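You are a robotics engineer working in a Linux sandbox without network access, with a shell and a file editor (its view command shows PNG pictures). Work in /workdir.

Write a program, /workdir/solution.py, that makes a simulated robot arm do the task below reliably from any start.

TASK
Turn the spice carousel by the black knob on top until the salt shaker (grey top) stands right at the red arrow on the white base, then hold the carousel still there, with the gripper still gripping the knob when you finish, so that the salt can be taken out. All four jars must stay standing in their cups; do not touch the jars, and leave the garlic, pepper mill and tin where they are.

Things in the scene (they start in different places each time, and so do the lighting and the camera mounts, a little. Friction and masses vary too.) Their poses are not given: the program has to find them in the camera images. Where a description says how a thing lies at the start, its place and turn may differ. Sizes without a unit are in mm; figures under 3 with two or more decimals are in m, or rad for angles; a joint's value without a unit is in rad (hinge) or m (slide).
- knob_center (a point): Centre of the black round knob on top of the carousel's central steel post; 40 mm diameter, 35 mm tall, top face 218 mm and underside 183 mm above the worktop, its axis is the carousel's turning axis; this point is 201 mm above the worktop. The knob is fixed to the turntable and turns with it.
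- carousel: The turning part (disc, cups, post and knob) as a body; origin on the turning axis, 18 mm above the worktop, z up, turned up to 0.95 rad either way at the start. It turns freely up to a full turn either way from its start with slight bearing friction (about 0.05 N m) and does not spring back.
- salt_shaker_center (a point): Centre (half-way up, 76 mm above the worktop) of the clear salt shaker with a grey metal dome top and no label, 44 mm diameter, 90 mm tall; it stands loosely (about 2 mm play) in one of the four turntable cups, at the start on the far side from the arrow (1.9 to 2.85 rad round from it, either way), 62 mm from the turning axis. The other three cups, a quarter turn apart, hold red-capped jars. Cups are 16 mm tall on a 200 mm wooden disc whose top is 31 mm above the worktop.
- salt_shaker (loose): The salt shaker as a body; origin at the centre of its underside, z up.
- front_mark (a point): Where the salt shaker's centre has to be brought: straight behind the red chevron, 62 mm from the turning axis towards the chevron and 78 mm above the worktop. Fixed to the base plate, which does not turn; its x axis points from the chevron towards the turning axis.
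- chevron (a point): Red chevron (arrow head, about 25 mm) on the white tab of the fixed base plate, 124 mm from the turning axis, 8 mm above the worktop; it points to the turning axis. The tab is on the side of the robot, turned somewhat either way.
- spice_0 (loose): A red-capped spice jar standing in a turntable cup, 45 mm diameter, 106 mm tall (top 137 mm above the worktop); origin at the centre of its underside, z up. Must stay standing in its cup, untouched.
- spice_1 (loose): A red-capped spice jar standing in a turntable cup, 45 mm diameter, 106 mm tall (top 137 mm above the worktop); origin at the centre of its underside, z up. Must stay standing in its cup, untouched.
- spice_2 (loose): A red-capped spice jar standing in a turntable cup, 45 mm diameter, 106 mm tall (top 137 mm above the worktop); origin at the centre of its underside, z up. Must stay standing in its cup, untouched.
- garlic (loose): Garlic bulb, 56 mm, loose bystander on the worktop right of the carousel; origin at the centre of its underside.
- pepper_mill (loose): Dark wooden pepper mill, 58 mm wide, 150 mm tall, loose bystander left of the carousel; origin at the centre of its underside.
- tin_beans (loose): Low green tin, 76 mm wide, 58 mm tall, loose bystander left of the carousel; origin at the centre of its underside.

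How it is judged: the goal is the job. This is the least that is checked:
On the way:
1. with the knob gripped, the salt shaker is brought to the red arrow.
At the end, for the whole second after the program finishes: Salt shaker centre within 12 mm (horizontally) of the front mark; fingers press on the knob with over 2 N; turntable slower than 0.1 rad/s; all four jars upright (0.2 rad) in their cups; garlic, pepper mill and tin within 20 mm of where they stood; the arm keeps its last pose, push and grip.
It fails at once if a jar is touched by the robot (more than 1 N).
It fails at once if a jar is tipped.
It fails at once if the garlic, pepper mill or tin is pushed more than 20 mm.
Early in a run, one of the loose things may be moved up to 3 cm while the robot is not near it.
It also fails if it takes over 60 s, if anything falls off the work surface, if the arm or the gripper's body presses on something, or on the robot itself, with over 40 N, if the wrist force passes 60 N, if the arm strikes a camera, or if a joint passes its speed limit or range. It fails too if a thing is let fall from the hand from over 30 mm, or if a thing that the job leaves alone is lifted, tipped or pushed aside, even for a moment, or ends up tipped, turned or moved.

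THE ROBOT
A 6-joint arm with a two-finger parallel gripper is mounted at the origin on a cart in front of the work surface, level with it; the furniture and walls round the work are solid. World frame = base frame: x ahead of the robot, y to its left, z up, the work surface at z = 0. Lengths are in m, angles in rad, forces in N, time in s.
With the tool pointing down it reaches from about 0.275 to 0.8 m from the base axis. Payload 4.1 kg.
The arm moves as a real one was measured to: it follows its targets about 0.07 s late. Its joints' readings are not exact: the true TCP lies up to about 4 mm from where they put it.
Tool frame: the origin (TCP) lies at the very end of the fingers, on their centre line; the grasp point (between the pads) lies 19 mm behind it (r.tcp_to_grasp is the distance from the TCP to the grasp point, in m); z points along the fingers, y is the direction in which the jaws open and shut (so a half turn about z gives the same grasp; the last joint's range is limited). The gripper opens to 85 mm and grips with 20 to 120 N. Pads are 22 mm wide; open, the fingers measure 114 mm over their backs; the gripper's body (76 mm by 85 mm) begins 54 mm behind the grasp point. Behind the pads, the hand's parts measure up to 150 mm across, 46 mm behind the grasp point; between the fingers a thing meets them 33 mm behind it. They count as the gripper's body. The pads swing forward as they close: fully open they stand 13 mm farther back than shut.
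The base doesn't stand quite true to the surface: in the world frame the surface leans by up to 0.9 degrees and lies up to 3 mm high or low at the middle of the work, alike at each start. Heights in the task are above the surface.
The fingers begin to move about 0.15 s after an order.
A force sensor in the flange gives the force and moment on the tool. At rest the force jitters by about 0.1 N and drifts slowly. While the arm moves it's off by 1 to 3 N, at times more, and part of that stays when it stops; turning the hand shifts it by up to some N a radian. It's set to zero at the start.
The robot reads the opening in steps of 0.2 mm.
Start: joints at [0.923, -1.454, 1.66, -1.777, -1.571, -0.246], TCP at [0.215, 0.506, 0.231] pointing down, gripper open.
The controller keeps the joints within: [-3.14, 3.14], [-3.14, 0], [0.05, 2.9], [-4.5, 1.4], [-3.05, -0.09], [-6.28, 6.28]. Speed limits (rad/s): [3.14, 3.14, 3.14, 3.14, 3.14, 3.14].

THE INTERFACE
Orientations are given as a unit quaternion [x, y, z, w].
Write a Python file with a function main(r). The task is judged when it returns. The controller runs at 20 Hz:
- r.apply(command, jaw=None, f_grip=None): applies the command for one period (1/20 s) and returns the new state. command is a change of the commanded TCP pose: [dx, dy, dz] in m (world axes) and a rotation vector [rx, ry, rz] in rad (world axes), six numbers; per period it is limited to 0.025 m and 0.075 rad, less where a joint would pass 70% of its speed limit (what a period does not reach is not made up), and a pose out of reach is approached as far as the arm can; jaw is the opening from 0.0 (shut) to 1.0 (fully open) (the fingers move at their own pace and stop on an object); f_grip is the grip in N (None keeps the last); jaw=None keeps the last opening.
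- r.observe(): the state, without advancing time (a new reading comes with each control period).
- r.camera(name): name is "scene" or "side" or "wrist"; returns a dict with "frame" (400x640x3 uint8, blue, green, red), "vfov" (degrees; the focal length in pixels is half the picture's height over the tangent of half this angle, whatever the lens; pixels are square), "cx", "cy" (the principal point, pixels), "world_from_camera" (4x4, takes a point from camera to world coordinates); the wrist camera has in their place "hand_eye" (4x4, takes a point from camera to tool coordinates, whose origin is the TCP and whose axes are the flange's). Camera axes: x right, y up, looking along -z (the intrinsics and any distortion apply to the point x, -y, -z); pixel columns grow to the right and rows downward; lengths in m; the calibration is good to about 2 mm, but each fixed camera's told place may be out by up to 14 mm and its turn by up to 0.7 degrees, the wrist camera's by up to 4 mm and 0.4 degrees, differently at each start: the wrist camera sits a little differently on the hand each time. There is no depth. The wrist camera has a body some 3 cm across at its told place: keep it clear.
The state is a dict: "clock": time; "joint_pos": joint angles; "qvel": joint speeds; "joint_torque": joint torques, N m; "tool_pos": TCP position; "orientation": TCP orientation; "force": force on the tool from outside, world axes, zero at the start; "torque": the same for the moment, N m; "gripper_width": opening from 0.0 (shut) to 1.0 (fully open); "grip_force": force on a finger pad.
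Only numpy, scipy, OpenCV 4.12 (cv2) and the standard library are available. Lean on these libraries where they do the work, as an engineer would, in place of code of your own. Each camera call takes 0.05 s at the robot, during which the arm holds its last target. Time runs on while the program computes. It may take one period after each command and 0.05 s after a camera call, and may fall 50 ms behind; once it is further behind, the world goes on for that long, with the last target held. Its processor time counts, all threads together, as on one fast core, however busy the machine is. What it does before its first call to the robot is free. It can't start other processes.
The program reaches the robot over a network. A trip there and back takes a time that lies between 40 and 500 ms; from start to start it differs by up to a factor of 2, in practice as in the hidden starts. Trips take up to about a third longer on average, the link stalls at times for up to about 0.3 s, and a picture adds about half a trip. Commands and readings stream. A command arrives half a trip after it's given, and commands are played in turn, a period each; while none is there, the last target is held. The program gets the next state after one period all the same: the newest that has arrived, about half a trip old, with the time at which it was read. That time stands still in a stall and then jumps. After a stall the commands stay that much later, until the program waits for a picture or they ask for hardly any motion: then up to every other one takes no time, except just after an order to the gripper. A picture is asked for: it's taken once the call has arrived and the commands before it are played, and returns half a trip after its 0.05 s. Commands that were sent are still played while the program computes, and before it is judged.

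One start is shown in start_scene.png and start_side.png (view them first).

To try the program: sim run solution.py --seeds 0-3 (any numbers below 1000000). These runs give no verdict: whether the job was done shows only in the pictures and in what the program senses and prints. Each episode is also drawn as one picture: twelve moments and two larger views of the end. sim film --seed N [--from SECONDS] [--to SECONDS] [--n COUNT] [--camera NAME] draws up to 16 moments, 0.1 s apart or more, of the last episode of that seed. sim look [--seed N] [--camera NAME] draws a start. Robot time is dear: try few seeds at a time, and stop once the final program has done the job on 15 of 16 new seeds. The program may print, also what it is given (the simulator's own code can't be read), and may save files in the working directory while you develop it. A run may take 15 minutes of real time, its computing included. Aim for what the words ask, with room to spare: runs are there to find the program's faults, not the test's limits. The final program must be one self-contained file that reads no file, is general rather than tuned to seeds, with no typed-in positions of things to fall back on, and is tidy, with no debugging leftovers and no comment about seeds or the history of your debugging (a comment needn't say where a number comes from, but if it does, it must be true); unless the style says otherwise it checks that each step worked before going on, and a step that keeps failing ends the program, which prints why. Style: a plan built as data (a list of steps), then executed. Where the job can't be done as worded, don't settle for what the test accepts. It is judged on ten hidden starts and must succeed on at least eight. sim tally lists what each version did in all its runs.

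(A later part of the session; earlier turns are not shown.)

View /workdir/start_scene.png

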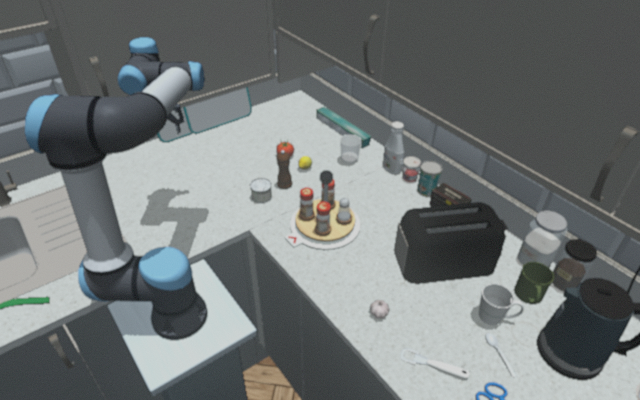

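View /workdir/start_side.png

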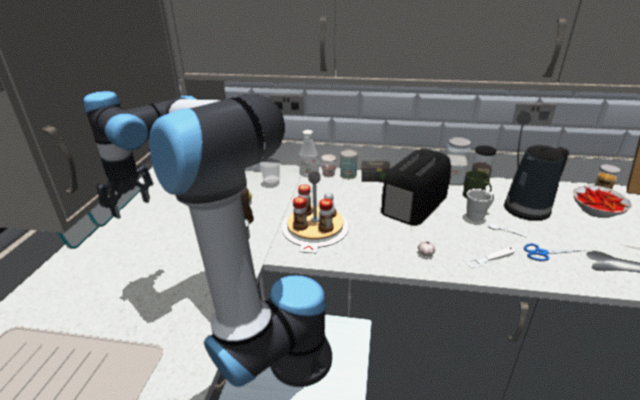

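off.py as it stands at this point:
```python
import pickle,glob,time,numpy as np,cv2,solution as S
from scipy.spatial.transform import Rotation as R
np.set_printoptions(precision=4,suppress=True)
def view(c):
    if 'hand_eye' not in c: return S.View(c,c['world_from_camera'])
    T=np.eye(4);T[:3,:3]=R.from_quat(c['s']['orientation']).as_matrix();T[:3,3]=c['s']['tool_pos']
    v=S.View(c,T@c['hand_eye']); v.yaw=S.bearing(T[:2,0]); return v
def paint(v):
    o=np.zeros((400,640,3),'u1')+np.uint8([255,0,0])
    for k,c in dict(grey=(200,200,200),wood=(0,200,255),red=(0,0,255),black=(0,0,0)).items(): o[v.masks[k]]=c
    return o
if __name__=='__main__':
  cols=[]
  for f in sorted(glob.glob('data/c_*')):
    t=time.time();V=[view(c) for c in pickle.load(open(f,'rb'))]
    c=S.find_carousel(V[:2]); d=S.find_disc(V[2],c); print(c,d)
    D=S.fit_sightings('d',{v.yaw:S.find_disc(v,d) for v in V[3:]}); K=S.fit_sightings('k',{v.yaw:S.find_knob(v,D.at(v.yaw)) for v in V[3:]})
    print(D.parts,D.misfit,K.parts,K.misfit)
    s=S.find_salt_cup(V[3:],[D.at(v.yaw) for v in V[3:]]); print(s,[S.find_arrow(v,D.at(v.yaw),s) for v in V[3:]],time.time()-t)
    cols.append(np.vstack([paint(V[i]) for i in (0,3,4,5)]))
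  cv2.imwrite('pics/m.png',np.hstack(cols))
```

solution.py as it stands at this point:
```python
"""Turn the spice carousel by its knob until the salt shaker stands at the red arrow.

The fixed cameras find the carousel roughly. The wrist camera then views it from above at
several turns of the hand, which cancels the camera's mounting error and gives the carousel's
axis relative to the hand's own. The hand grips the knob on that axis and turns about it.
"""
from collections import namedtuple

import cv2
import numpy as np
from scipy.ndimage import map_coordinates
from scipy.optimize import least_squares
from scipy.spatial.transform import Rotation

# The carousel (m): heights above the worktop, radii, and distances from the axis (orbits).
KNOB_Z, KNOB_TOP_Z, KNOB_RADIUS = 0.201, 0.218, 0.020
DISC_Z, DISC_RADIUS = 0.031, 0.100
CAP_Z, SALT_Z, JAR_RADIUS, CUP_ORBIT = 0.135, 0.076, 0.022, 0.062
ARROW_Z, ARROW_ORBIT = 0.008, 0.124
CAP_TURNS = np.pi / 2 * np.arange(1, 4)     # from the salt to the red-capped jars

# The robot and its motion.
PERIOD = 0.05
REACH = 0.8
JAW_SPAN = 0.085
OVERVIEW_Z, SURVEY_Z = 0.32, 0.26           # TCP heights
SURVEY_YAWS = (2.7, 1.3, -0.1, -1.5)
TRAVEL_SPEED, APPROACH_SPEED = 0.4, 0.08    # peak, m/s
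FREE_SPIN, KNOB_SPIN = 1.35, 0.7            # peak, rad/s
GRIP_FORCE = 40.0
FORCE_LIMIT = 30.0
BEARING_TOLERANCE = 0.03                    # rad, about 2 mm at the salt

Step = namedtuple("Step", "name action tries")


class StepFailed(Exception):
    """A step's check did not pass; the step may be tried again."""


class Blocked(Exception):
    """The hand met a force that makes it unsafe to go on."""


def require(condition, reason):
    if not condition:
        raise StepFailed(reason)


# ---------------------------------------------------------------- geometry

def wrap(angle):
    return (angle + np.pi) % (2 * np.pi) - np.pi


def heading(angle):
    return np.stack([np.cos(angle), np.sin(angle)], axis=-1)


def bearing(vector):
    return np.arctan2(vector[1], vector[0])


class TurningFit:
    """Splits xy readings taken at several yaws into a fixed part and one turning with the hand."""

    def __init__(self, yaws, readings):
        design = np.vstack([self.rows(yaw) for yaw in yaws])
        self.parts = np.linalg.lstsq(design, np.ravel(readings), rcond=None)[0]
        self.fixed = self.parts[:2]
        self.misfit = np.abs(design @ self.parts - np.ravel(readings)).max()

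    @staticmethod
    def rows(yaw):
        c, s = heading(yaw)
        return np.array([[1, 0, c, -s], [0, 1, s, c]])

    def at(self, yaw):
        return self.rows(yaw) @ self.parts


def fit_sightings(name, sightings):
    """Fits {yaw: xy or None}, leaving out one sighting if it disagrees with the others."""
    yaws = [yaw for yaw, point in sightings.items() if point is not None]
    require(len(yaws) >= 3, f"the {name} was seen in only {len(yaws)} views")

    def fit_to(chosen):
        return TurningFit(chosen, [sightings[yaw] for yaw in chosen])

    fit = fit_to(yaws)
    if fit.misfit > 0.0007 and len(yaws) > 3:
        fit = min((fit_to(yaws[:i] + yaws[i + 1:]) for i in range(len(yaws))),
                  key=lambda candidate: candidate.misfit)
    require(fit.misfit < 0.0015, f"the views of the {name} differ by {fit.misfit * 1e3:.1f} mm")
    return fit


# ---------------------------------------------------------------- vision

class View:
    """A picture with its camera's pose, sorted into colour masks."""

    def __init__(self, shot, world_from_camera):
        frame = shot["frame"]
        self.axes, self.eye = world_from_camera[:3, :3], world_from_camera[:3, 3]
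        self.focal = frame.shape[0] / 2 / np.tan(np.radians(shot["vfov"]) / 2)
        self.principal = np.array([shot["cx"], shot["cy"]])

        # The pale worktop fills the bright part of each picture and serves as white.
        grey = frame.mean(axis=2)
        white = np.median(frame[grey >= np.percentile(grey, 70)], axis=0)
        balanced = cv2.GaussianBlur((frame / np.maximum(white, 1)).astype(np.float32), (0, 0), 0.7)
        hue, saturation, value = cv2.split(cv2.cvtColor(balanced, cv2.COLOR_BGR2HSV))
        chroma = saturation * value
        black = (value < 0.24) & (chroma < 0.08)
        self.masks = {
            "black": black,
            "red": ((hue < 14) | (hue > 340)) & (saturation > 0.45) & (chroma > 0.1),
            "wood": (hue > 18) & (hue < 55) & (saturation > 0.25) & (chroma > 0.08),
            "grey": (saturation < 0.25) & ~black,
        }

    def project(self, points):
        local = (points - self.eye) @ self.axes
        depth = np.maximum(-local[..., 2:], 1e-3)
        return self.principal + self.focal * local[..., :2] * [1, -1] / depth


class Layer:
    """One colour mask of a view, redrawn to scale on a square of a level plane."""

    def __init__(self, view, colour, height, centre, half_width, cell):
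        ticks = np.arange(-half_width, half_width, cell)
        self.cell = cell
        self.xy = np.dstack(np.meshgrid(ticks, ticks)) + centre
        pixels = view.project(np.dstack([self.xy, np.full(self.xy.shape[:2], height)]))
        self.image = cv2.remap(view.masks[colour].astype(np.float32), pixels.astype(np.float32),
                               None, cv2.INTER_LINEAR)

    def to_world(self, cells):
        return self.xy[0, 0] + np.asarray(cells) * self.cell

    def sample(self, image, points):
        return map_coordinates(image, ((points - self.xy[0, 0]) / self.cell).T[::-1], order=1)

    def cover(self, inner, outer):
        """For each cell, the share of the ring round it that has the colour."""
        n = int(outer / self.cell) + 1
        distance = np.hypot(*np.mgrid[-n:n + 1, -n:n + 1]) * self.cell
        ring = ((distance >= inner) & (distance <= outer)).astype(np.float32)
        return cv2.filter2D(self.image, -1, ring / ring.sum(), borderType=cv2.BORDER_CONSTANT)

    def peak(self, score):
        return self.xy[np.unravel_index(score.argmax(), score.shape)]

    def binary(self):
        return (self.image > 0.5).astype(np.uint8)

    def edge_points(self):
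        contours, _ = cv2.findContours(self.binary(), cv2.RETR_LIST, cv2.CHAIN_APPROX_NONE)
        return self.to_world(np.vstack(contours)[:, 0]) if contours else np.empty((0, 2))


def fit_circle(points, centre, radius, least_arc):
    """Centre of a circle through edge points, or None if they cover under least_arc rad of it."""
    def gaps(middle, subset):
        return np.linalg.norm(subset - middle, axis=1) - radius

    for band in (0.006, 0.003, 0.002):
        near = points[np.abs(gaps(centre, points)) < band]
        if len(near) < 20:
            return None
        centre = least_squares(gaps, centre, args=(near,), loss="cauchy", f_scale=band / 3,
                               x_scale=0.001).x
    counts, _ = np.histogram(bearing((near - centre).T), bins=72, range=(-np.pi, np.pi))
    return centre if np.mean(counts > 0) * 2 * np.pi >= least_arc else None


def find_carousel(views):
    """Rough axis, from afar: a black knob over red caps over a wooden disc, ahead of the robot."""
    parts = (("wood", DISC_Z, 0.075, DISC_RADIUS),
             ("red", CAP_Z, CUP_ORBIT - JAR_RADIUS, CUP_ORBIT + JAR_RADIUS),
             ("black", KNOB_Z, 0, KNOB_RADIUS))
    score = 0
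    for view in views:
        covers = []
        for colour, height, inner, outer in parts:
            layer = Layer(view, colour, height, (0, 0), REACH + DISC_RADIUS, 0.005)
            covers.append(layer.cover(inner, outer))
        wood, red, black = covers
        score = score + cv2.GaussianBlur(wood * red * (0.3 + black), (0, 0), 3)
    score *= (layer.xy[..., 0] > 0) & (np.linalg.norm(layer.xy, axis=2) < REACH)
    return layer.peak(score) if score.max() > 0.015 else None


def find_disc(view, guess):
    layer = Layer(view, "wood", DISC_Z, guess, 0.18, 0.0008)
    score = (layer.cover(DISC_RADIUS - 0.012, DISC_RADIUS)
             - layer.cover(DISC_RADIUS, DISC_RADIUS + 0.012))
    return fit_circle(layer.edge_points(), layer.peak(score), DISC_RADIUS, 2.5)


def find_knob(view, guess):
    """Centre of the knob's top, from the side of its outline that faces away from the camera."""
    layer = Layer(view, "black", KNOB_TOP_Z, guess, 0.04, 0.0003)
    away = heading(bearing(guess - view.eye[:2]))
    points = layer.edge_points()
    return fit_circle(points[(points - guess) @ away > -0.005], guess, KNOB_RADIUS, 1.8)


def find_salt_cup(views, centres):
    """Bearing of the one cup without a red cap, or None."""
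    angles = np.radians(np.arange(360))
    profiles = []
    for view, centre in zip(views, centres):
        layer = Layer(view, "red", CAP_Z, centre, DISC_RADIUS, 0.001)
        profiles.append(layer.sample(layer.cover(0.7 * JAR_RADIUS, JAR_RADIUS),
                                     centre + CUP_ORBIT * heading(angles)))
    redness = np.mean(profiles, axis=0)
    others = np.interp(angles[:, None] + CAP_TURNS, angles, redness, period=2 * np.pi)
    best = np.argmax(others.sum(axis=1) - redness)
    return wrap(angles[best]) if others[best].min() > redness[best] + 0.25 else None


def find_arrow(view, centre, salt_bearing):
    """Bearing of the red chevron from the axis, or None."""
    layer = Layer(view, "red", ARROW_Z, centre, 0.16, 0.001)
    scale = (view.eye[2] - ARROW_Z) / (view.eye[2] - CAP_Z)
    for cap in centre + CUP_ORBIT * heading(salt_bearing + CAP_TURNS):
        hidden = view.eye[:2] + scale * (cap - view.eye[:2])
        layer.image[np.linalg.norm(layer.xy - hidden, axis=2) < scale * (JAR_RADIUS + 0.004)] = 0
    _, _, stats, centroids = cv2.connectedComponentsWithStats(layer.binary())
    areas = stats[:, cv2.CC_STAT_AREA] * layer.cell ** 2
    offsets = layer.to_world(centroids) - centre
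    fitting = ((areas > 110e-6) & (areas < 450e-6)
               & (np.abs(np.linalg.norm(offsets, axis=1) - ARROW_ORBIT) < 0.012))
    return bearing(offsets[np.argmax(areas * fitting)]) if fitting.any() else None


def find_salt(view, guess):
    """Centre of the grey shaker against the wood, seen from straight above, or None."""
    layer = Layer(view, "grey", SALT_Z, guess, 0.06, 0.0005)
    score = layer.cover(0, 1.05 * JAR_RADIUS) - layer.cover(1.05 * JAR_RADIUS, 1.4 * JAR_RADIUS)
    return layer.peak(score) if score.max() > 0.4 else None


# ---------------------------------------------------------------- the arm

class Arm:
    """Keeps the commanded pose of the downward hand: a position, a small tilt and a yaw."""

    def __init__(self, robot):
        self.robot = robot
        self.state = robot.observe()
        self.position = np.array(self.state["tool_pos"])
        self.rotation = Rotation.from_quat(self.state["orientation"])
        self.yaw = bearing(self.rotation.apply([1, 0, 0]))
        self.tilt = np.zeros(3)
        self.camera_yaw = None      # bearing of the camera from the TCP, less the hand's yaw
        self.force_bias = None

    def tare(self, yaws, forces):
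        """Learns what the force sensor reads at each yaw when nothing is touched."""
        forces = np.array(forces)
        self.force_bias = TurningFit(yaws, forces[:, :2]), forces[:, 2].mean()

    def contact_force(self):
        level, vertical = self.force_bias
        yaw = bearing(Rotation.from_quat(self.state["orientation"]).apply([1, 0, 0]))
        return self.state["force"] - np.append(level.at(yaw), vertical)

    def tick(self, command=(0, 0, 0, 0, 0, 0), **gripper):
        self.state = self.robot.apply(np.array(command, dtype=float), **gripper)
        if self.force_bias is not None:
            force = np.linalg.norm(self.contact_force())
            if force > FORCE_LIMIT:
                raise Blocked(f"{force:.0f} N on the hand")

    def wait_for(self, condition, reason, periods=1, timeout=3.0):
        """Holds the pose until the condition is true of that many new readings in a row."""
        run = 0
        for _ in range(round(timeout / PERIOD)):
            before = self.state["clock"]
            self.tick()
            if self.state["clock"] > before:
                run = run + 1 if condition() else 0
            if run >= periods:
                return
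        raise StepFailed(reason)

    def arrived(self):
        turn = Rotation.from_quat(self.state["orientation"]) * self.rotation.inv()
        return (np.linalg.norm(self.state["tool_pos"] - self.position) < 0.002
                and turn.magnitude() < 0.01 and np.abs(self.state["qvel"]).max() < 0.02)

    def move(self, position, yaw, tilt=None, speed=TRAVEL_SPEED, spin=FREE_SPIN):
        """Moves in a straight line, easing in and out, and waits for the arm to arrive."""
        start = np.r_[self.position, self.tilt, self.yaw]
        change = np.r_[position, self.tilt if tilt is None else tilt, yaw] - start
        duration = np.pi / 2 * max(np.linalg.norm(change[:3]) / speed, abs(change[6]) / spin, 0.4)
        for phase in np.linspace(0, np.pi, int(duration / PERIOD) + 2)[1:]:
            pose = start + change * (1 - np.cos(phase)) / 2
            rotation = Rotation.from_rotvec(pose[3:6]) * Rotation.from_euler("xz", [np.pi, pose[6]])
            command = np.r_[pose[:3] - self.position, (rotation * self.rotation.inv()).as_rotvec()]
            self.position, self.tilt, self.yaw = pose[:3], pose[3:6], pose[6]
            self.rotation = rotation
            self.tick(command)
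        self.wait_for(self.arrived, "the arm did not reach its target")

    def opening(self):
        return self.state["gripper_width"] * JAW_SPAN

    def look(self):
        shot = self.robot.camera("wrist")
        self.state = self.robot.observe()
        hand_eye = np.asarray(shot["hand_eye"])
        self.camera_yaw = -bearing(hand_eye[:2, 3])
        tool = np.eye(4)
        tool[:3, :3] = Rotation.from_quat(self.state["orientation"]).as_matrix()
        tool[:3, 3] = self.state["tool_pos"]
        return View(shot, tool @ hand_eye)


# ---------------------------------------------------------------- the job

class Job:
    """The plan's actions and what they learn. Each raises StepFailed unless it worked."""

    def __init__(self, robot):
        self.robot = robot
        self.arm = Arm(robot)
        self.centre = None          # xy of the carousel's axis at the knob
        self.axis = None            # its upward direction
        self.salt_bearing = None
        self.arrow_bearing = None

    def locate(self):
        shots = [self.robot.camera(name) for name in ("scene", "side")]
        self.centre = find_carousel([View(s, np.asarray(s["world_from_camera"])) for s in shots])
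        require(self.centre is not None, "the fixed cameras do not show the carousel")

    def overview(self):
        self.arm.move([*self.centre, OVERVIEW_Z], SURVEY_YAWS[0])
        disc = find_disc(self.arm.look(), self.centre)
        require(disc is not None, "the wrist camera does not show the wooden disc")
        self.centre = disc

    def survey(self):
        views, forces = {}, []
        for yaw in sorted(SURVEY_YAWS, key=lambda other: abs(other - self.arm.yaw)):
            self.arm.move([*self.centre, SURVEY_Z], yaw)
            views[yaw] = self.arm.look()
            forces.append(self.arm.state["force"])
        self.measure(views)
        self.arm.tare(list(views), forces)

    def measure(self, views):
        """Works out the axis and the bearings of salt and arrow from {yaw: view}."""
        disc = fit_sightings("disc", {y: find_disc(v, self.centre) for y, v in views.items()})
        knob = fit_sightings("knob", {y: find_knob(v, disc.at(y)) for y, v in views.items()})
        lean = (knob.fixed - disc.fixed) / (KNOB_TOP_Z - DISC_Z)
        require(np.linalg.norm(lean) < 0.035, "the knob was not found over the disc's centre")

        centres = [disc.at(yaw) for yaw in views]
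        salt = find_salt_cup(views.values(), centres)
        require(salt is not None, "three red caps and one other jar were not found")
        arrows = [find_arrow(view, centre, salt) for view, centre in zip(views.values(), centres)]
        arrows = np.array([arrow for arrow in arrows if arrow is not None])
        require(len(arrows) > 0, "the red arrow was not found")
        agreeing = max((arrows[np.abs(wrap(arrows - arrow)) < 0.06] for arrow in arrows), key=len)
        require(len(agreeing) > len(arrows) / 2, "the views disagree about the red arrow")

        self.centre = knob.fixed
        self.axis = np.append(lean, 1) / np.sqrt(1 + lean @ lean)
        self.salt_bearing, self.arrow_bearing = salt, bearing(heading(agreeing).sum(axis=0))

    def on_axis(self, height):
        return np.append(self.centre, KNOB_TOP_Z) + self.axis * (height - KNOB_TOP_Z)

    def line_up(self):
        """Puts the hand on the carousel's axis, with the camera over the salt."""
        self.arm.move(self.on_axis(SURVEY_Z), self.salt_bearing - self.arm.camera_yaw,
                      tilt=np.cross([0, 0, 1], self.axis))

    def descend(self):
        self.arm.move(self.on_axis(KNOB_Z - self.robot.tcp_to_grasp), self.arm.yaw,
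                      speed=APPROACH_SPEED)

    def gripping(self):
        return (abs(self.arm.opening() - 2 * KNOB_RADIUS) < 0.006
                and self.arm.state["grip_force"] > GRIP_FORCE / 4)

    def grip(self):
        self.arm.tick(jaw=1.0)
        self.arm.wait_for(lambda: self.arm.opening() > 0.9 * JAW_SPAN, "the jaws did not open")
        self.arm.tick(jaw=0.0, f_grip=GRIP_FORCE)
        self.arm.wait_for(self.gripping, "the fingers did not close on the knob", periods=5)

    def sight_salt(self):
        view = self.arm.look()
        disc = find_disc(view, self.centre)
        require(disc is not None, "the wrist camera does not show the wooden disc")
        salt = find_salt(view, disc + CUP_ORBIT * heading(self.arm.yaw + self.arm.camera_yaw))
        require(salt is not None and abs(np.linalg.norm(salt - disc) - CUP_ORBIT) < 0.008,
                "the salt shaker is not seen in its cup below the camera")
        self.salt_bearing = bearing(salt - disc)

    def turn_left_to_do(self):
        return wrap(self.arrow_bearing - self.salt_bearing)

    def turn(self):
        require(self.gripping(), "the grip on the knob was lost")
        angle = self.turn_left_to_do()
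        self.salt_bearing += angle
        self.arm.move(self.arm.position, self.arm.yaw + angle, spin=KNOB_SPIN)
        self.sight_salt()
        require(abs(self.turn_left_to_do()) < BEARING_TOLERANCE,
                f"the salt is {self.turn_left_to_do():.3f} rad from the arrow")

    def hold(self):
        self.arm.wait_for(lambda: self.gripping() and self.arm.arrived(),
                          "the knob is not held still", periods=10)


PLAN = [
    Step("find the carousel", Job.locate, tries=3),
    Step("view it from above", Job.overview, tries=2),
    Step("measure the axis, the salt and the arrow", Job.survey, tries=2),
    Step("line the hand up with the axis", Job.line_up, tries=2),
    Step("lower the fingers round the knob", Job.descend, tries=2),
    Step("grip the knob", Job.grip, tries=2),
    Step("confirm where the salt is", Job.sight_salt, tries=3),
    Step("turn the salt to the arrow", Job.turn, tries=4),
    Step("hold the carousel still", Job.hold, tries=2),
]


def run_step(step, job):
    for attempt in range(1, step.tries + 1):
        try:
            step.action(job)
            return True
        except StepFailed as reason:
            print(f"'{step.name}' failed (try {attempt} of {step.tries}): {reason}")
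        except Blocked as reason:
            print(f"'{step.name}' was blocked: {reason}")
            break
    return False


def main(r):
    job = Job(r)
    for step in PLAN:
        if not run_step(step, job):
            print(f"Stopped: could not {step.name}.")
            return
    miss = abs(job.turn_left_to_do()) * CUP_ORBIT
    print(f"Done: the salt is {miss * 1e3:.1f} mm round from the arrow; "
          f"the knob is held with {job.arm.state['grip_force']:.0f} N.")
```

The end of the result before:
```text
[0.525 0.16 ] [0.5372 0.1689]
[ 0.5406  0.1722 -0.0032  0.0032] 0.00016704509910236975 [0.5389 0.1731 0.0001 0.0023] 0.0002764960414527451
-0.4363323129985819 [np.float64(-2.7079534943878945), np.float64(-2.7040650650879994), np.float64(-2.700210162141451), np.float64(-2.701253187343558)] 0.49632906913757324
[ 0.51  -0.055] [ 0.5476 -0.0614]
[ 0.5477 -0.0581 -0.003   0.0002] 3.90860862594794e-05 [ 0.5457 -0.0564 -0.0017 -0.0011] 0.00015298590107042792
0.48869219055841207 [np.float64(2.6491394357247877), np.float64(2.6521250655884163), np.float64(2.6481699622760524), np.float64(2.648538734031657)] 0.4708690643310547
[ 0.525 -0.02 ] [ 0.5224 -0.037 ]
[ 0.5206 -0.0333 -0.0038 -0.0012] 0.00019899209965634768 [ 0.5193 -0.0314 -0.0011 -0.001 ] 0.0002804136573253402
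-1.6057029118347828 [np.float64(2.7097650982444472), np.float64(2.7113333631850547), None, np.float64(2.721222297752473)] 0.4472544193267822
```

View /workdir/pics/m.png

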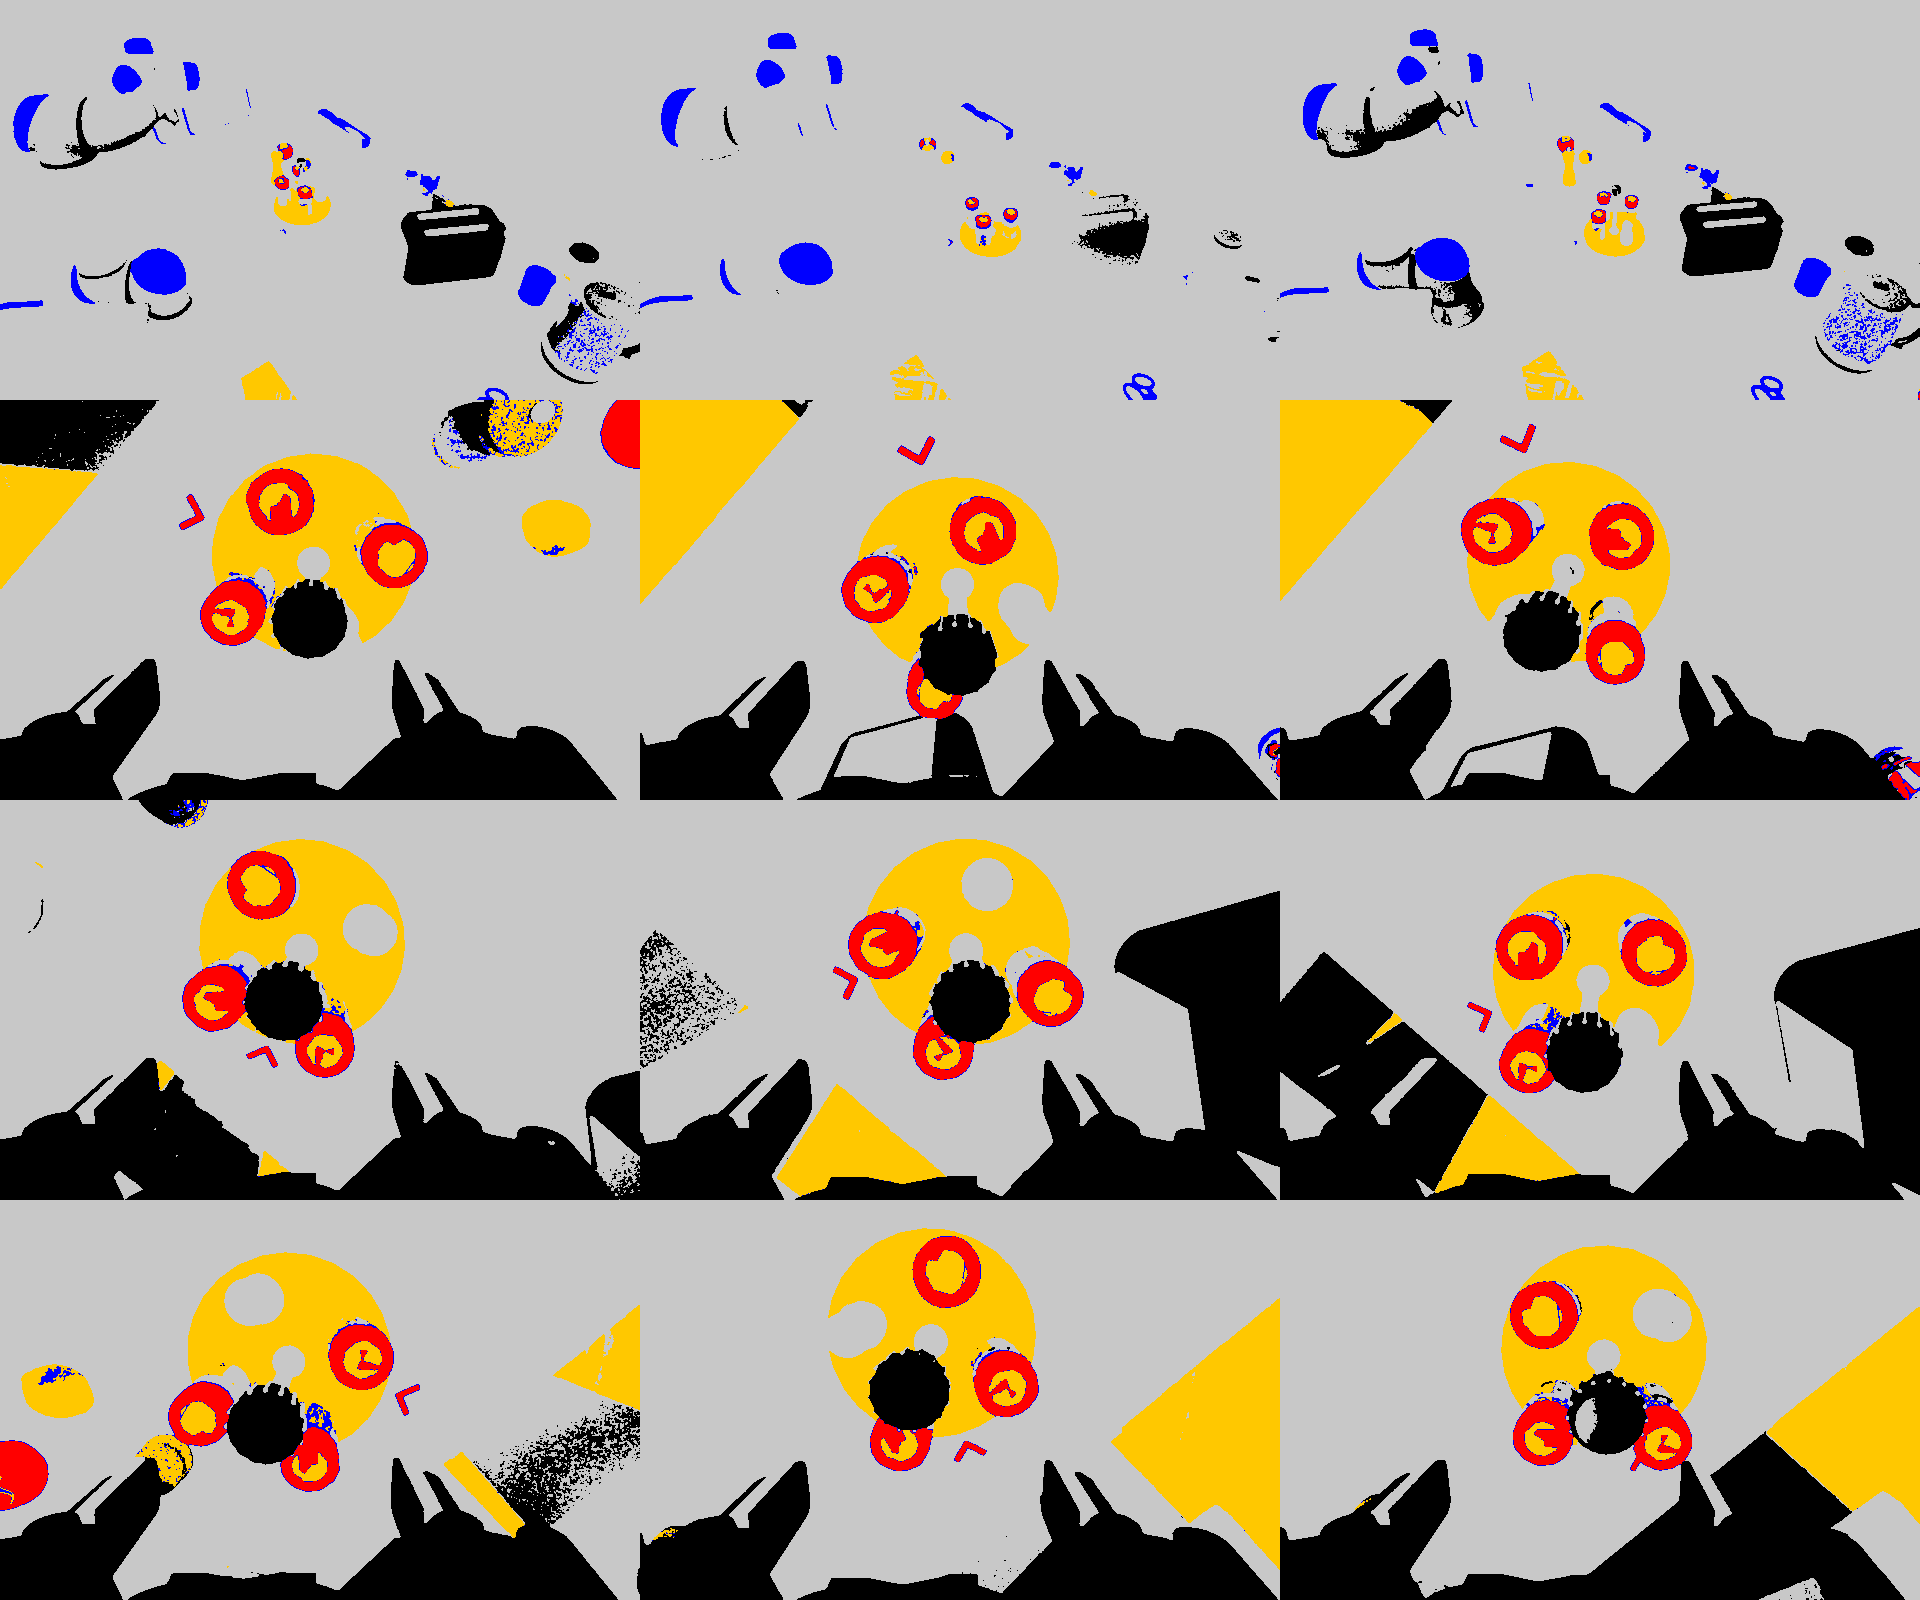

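```bash
cd /workdir; python3 - <<'E'
s=open('solution.py').read()
s=s.replace("black = (value < 0.24) & (chroma < 0.08)","black = (value < np.percentile(value, 5) + 0.22) & (chroma < 0.08)")
a=s.index('def find_carousel');b=s.index('def find_disc')
s=s[:a]+'''def find_carousel(views):
    """Rough axis from afar, or None: red caps over a wooden disc, ahead of the robot."""
    score = 0
    for view in views:
        wood = Layer(view, "wood", DISC_Z, (0, 0), REACH + DISC_RADIUS, 0.005)
        red = Layer(view, "red", CAP_Z, (0, 0), REACH + DISC_RADIUS, 0.005)
        match = (wood.cover(0.75 * DISC_RADIUS, DISC_RADIUS)
                 * red.cover(CUP_ORBIT - JAR_RADIUS, CUP_ORBIT + JAR_RADIUS))
        score = score + cv2.GaussianBlur(match, (0, 0), 3)
    score *= (wood.xy[..., 0] > 0) & (np.linalg.norm(wood.xy, axis=2) < REACH)
    return wood.peak(score) if score.max() > 0.04 else None


'''+s[b:]
open('solution.py','w').write(s)
E
python3 off.py
cat > tail.py <<'E'

import pickle
_main=main
_rs=run_step
def run_step(step,job):
    ok=_rs(step,job); a=job.arm
    np.set_printoptions(precision=4,suppress=True)
    print(f"{a.state['clock']:.1f}",step.name[:14],job.centre,job.axis,job.salt_bearing and round(job.salt_bearing,3),job.arrow_bearing and round(job.arrow_bearing,3),a.force_bias and a.contact_force().round(1),round(a.opening(),4),round(a.state['grip_force'],1))
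    return ok
class Rec:
    def __init__(s,r): s.r=r;s.shots=[];s.states=[];s.tcp_to_grasp=r.tcp_to_grasp;s.observe=r.observe
    def apply(s,*a,**k): x=s.r.apply(*a,**k);s.states.append(x);return x
    def camera(s,n): c=s.r.camera(n);c['s']=s.r.observe();s.shots.append(c);return c
def main(r):
    q=Rec(r)
    try:_main(q)
    finally:
        n='data/r_%05d.pkl'%(int(q.shots[0]['frame'].sum())%100000);print(n);pickle.dump((q.shots,q.states),open(n,'wb'))
E
cat solution.py tail.py > dev.py; sim run dev.py --seeds 0-1
```

```text
[0.525 0.16 ] [0.5372 0.1689]
[ 0.5406  0.1722 -0.0032  0.0032] 0.00016704509910236975 [ 0.5389  0.1731 -0.      0.0023] 0.0003473952330326213
-0.4363323129985819 [np.float64(-2.7079534943878945), np.float64(-2.7040650650879994), np.float64(-2.700210162141451), np.float64(-2.701253187343558)] 0.5122590065002441
[ 0.515 -0.055] [ 0.5476 -0.0614]
[ 0.5477 -0.0581 -0.003   0.0002] 2.9517044455265595e-05 [ 0.5457 -0.0564 -0.0017 -0.0011] 0.000121645900110115
0.48869219055841207 [np.float64(2.6491394357247877), np.float64(2.651758432757651), np.float64(2.6481699622760524), np.float64(2.6482361062329423)] 0.49863338470458984
[ 0.52 -0.02] [ 0.5225 -0.037 ]
[ 0.5206 -0.0333 -0.0038 -0.0012] 0.0002460081612281062 [ 0.5193 -0.0314 -0.0011 -0.001 ] 0.0003218500216121134
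-1.6057029118347828 [np.float64(2.7099539663517342), np.float64(2.7109184862443625), None, np.float64(2.720971007961497)] 0.4619598388671875
seed 0: ran (20.18 s, 0.3 s of it while the program computed)
  peaks (forces smoothed over 0.04 s; joint_speed as a share of its limit): {'wrist_N': 11.04, 'joint_speed': 0.59}
  printed:
    0.0 find the carou [ 0.515 -0.055] None None None None 0.0849 0.0
    4.1 view it from a [ 0.5507 -0.0601] None None None None 0.0849 0.0
    12.8 measure the ax [ 0.5459 -0.0561] [-0.0085  0.0079  0.9999] 0.489 2.65 [-0.   0.3  0.2] 0.0849 0.0
    15.9 line the hand  [ 0.5459 -0.0561] [-0.0085  0.0079  0.9999] 0.489 2.65 [ 0.3  0.2 -0.7] 0.0849 0.0
    17.8 lower the fing [ 0.5459 -0.0561] [-0.0085  0.0079  0.9999] 0.489 2.65 [-0.1  0.4 -0.1] 0.0849 0.0
    'grip the knob' was blocked: 33 N on the hand
    18.6 grip the knob [ 0.5459 -0.0561] [-0.0085  0.0079  0.9999] 0.489 2.65 [-17.2  11.6  25.2] 0.038 42.3
    Stopped: could not grip the knob.
    data/r_08282.pkl
seed 1: ran (27.05 s, 0.71 s of it while the program computed)
  peaks (forces smoothed over 0.04 s; joint_speed as a share of its limit): {'wrist_N': 16.75, 'joint_speed': 0.64}
  printed:
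    0.0 find the carou [0.525 0.16 ] None None None None 0.0849 0.0
    3.5 view it from a [0.5431 0.1681] None None None None 0.0849 0.0
    12.2 measure the ax [0.5391 0.1734] [-0.0074  0.0048  1.    ] -0.436 -2.7 [-0.2 -0.2 -0.3] 0.0849 0.0
    14.3 line the hand  [0.5391 0.1734] [-0.0074  0.0048  1.    ] -0.436 -2.7 [ 0.4 -0.2 -0.2] 0.0849 0.0
    16.2 lower the fing [0.5391 0.1734] [-0.0074  0.0048  1.    ] -0.436 -2.7 [ 0.1 -0.1  0. ] 0.0849 0.0
    17.2 grip the knob [0.5391 0.1734] [-0.0074  0.0048  1.    ] -0.436 -2.7 [-2.9 -2.4  3.8] 0.0378 42.0
    17.6 confirm where  [0.5391 0.1734] [-0.0074  0.0048  1.    ] -0.426 -2.7 [-2.7 -2.5  3.7] 0.0378 42.0
    'turn the salt to the arrow' failed (try 1 of 4): the salt is -0.039 rad from the arrow
    25.0 turn the salt  [0.5391 0.1734] [-0.0074  0.0048  1.    ] -2.709 -2.7 [-13.   -5.3   8.5] 0.0378 42.3
    25.5 hold the carou [0.5391 0.1734] [-0.0074  0.0048  1.    ] -2.709 -2.7 [-13.2  -5.4   8.2] 0.0378 42.3
    Done: the salt is 0.5 mm round from the arrow; the knob is held with 42 N.
    data/r_61751.pkl
seed 0 drawn, picture: /workdir/pics/film_6_0.png
seed 1 drawn, picture: /workdir/pics/film_6_1.png
2 run
```

```bash
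cd /workdir; cat > tr.py <<'E'
import pickle,sys,numpy as np,solution as S,off
from scipy.spatial.transform import Rotation as R
np.set_printoptions(precision=2,suppress=True,linewidth=160)
sh,st=pickle.load(open(sys.argv[1],'rb'));t0=float(sys.argv[2]);k=int(sys.argv[3])
Y=lambda s:S.bearing(R.from_quat(s['orientation']).apply([1,0,0]))
F=S.TurningFit([Y(c['s']) for c in sh[3:7]],[c['s']['force'][:2] for c in sh[3:7]])
st=[s for s in st if s['clock']>t0]
for s in st[::k]:
    f=s['force']-np.r_[F.at(Y(s)),0];Q=R.from_quat(s['orientation']).inv()
    print('%.2f yaw %.2f'%(s['clock'],Y(s)),'dp',(s['tool_pos']-st[0]['tool_pos'])*1e3,'Fw',f.round(1),'Ft',Q.apply(f).round(1),'T',Q.apply(s['torque']),'%.1f %.0f'%(s['gripper_width']*85,s['grip_force']))
E
python3 tr.py data/r_08282.pkl 18.1 1; python3 tr.py data/r_61751.pkl 16.5 4
```

View /workdir/pics/film_6_1.png

```text
18.13 yaw 0.68 dp [0. 0. 0.] Fw [0.  0.5 0.7] Ft [ 0.4 -0.4 -0.7] T [-0.09  0.06  0.03] 84.9 0
18.18 yaw 0.68 dp [-0.  0. -0.] Fw [0.2 0.4 0.4] Ft [ 0.4 -0.2 -0.4] T [-0.09  0.06  0.03] 84.9 0
18.23 yaw 0.68 dp [-0.  0. -0.] Fw [0.1 0.3 0.5] Ft [ 0.2 -0.2 -0.5] T [-0.09  0.06  0.03] 84.9 0
18.28 yaw 0.68 dp [-0.    0.    0.01] Fw [0.2 0.5 0.3] Ft [ 0.5 -0.3 -0.3] T [-0.1   0.05  0.03] 84.9 0
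18.33 yaw 0.68 dp [-0.    0.    0.01] Fw [0.2 0.3 0.4] Ft [ 0.3 -0.1 -0.4] T [-0.1   0.06  0.02] 79.5 0
18.38 yaw 0.68 dp [0.   0.01 0.01] Fw [0.2 0.8 0.5] Ft [ 0.7 -0.5 -0.5] T [-0.09  0.06  0.03] 72.9 0
18.43 yaw 0.68 dp [0.   0.01 0.01] Fw [0.1 0.5 0.6] Ft [ 0.4 -0.3 -0.6] T [-0.09  0.06  0.02] 67.1 0
18.48 yaw 0.68 dp [-0.  0. -0.] Fw [-0.   0.4  0.4] Ft [ 0.2 -0.3 -0.4] T [-0.1   0.06  0.02] 58.8 0
18.53 yaw 0.68 dp [-0.  0. -0.] Fw [0.1 0.4 0.5] Ft [ 0.4 -0.3 -0.5] T [-0.09  0.06  0.02] 51.4 0
18.58 yaw 0.68 dp [-0.  0. -0.] Fw [0.1 0.3 0.5] Ft [ 0.3 -0.2 -0.5] T [-0.09  0.06  0.02] 43.8 0
18.62 yaw 0.68 dp [-0.15  0.23 -0.02] Fw [-17.2  11.6  25.6] Ft [ -5.9 -19.6 -25.8] T [ 4.73 -1.57  0.02] 38.0 42
16.55 yaw -0.24 dp [0. 0. 0.] Fw [-0.2  0.1  0.5] Ft [-0.2 -0.  -0.5] T [-0.01 -0.03  0.06] 84.9 0
16.75 yaw -0.24 dp [ 0.   -0.01  0.  ] Fw [-0.2 -0.1  0.8] Ft [-0.1  0.1 -0.8] T [-0.01 -0.04  0.05] 71.7 0
16.95 yaw -0.24 dp [0. 0. 0.] Fw [-0.2 -0.3  0.6] Ft [-0.1  0.4 -0.6] T [-0.02 -0.04  0.05] 42.5 0
17.15 yaw -0.24 dp [-0.02 -0.27  0.19] Fw [-2.5 -2.6  4. ] Ft [-1.8  3.2 -4. ] T [-0.97 -0.52  0.08] 37.8 42
17.83 yaw -0.24 dp [-0.02 -0.27  0.18] Fw [-2.8 -2.5  4. ] Ft [-2.1  3.1 -4. ] T [-0.97 -0.52  0.08] 37.8 42
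18.04 yaw -0.24 dp [-0.02 -0.27  0.18] Fw [-2.7 -2.5  3.9] Ft [-2.   3.1 -3.9] T [-0.99 -0.52  0.  ] 37.8 42
18.23 yaw -0.25 dp [-0.03 -0.28  0.19] Fw [-2.7 -2.9  4.2] Ft [-1.9  3.5 -4.2] T [-1.01 -0.5   0.01] 37.8 42
18.44 yaw -0.28 dp [-0.02 -0.28  0.19] Fw [-2.9 -2.5  4.4] Ft [-2.1  3.3 -4.4] T [-1.05 -0.48 -0.  ] 37.8 42
18.63 yaw -0.33 dp [-0.03 -0.3   0.19] Fw [-2.5 -2.9  3.9] Ft [-1.4  3.5 -3.9] T [-1.11 -0.45 -0.  ] 37.8 42
18.83 yaw -0.39 dp [-0.04 -0.32  0.19] Fw [-3.2 -3.   4.5] Ft [-1.8  4.  -4.5] T [-1.2  -0.41  0.  ] 37.8 42
19.03 yaw -0.46 dp [-0.05 -0.34  0.19] Fw [-3.6 -3.6  4.3] Ft [-1.6  4.9 -4.3] T [-1.31 -0.37  0.01] 37.8 42
19.23 yaw -0.55 dp [-0.06 -0.37  0.18] Fw [-2.7 -4.5  4.3] Ft [ 0.1  5.2 -4.3] T [-1.42 -0.28  0.01] 37.8 42
19.43 yaw -0.65 dp [-0.08 -0.4   0.18] Fw [-3.8 -4.3  4.6] Ft [-0.4  5.7 -4.6] T [-1.57 -0.17  0.02] 37.8 42
19.63 yaw -0.77 dp [-0.1  -0.43  0.18] Fw [-4.7 -4.9  4.8] Ft [ 0.   6.7 -4.8] T [-1.71 -0.04  0.03] 37.8 42
19.83 yaw -0.89 dp [-0.13 -0.45  0.18] Fw [-4.3 -5.3  5. ] Ft [ 1.5  6.7 -5. ] T [-1.86  0.14  0.04] 37.8 42
20.03 yaw -1.02 dp [-0.17 -0.48  0.18] Fw [-6.2 -5.5  5.3] Ft [ 1.4  8.2 -5.3] T [-2.01  0.35  0.05] 37.8 42
20.24 yaw -1.15 dp [-0.21 -0.5   0.18] Fw [-6.4 -5.3  5.6] Ft [ 2.3  8.  -5.6] T [-2.12  0.62  0.07] 37.8 42
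20.44 yaw -1.29 dp [-0.25 -0.52  0.18] Fw [-6.3 -5.5  5.2] Ft [ 3.5  7.5 -5.2] T [-2.22  0.9   0.07] 37.8 42
20.63 yaw -1.42 dp [-0.29 -0.53  0.18] Fw [-8.3 -7.   6.3] Ft [ 5.8  9.2 -6.3] T [-2.25  1.2   0.08] 37.8 42
20.83 yaw -1.56 dp [-0.34 -0.53  0.18] Fw [-9.  -7.1  6.9] Ft [ 7.1  9.  -6.9] T [-2.26  1.53  0.09] 37.8 42
21.04 yaw -1.70 dp [-0.39 -0.53  0.17] Fw [-9.9 -6.9  7.3] Ft [ 8.2  8.9 -7.4] T [-2.21  1.87  0.1 ] 37.8 42
21.23 yaw -1.83 dp [-0.43 -0.52  0.18] Fw [-11.2  -6.5   6.8] Ft [ 9.2  9.1 -6.9] T [-2.12  2.17  0.12] 37.8 42
21.43 yaw -1.95 dp [-0.47 -0.51  0.17] Fw [-10.7  -6.6   7.8] Ft [10.2  7.4 -7.8] T [-1.98  2.46  0.12] 37.8 42
21.64 yaw -2.07 dp [-0.51 -0.49  0.17] Fw [-11.2  -6.3   8. ] Ft [10.9  6.7 -8.1] T [-1.82  2.72  0.12] 37.8 42
21.83 yaw -2.17 dp [-0.54 -0.47  0.17] Fw [-11.8  -6.2   8.8] Ft [11.8  6.2 -8.9] T [-1.64  2.92  0.12] 37.8 42
22.03 yaw -2.26 dp [-0.57 -0.45  0.17] Fw [-12.2  -6.    7.7] Ft [12.4  5.5 -7.7] T [-1.45  3.08  0.12] 37.8 42
22.23 yaw -2.34 dp [-0.58 -0.43  0.18] Fw [-11.9  -6.1   8.4] Ft [12.7  4.2 -8.4] T [-1.27  3.22  0.12] 37.8 42
22.43 yaw -2.41 dp [-0.6  -0.41  0.16] Fw [-12.7  -6.1   8.4] Ft [13.6  3.9 -8.5] T [-1.13  3.31  0.13] 37.8 42
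22.63 yaw -2.46 dp [-0.61 -0.39  0.17] Fw [-13.4  -6.1   8.7] Ft [14.2  3.6 -8.8] T [-1.01  3.37  0.12] 37.8 42
22.84 yaw -2.50 dp [-0.62 -0.39  0.17] Fw [-12.9  -5.5   8.8] Ft [13.6  3.3 -8.9] T [-0.91  3.41  0.13] 37.8 42
23.03 yaw -2.51 dp [-0.63 -0.38  0.17] Fw [-13.3  -5.4   8.5] Ft [13.9  3.4 -8.6] T [-0.87  3.43  0.13] 37.8 42
23.71 yaw -2.51 dp [-0.63 -0.38  0.17] Fw [-13.1  -5.4   8.7] Ft [13.8  3.2 -8.8] T [-0.86  3.43  0.13] 37.8 42
23.91 yaw -2.51 dp [-0.63 -0.38  0.16] Fw [-13.3  -5.4   8.8] Ft [13.9  3.4 -8.8] T [-0.86  3.43  0.13] 37.8 42
24.12 yaw -2.52 dp [-0.63 -0.38  0.17] Fw [-13.2  -5.7   8.4] Ft [14.1  2.9 -8.5] T [-0.83  3.44  0.13] 37.8 42
24.31 yaw -2.54 dp [-0.63 -0.37  0.17] Fw [-13.2  -5.8   8.7] Ft [14.1  2.6 -8.7] T [-0.8   3.46  0.13] 37.8 42
24.52 yaw -2.55 dp [-0.63 -0.37  0.17] Fw [-13.2  -5.3   8.2] Ft [13.9  2.9 -8.3] T [-0.76  3.46  0.13] 37.8 42
25.18 yaw -2.55 dp [-0.63 -0.37  0.17] Fw [-13.1  -5.4   8.5] Ft [13.9  2.7 -8.6] T [-0.76  3.47  0.13] 37.8 42
25.38 yaw -2.55 dp [-0.64 -0.37  0.16] Fw [-13.4  -5.6   8.3] Ft [14.2  2.7 -8.3] T [-0.76  3.46  0.13] 37.8 42
```

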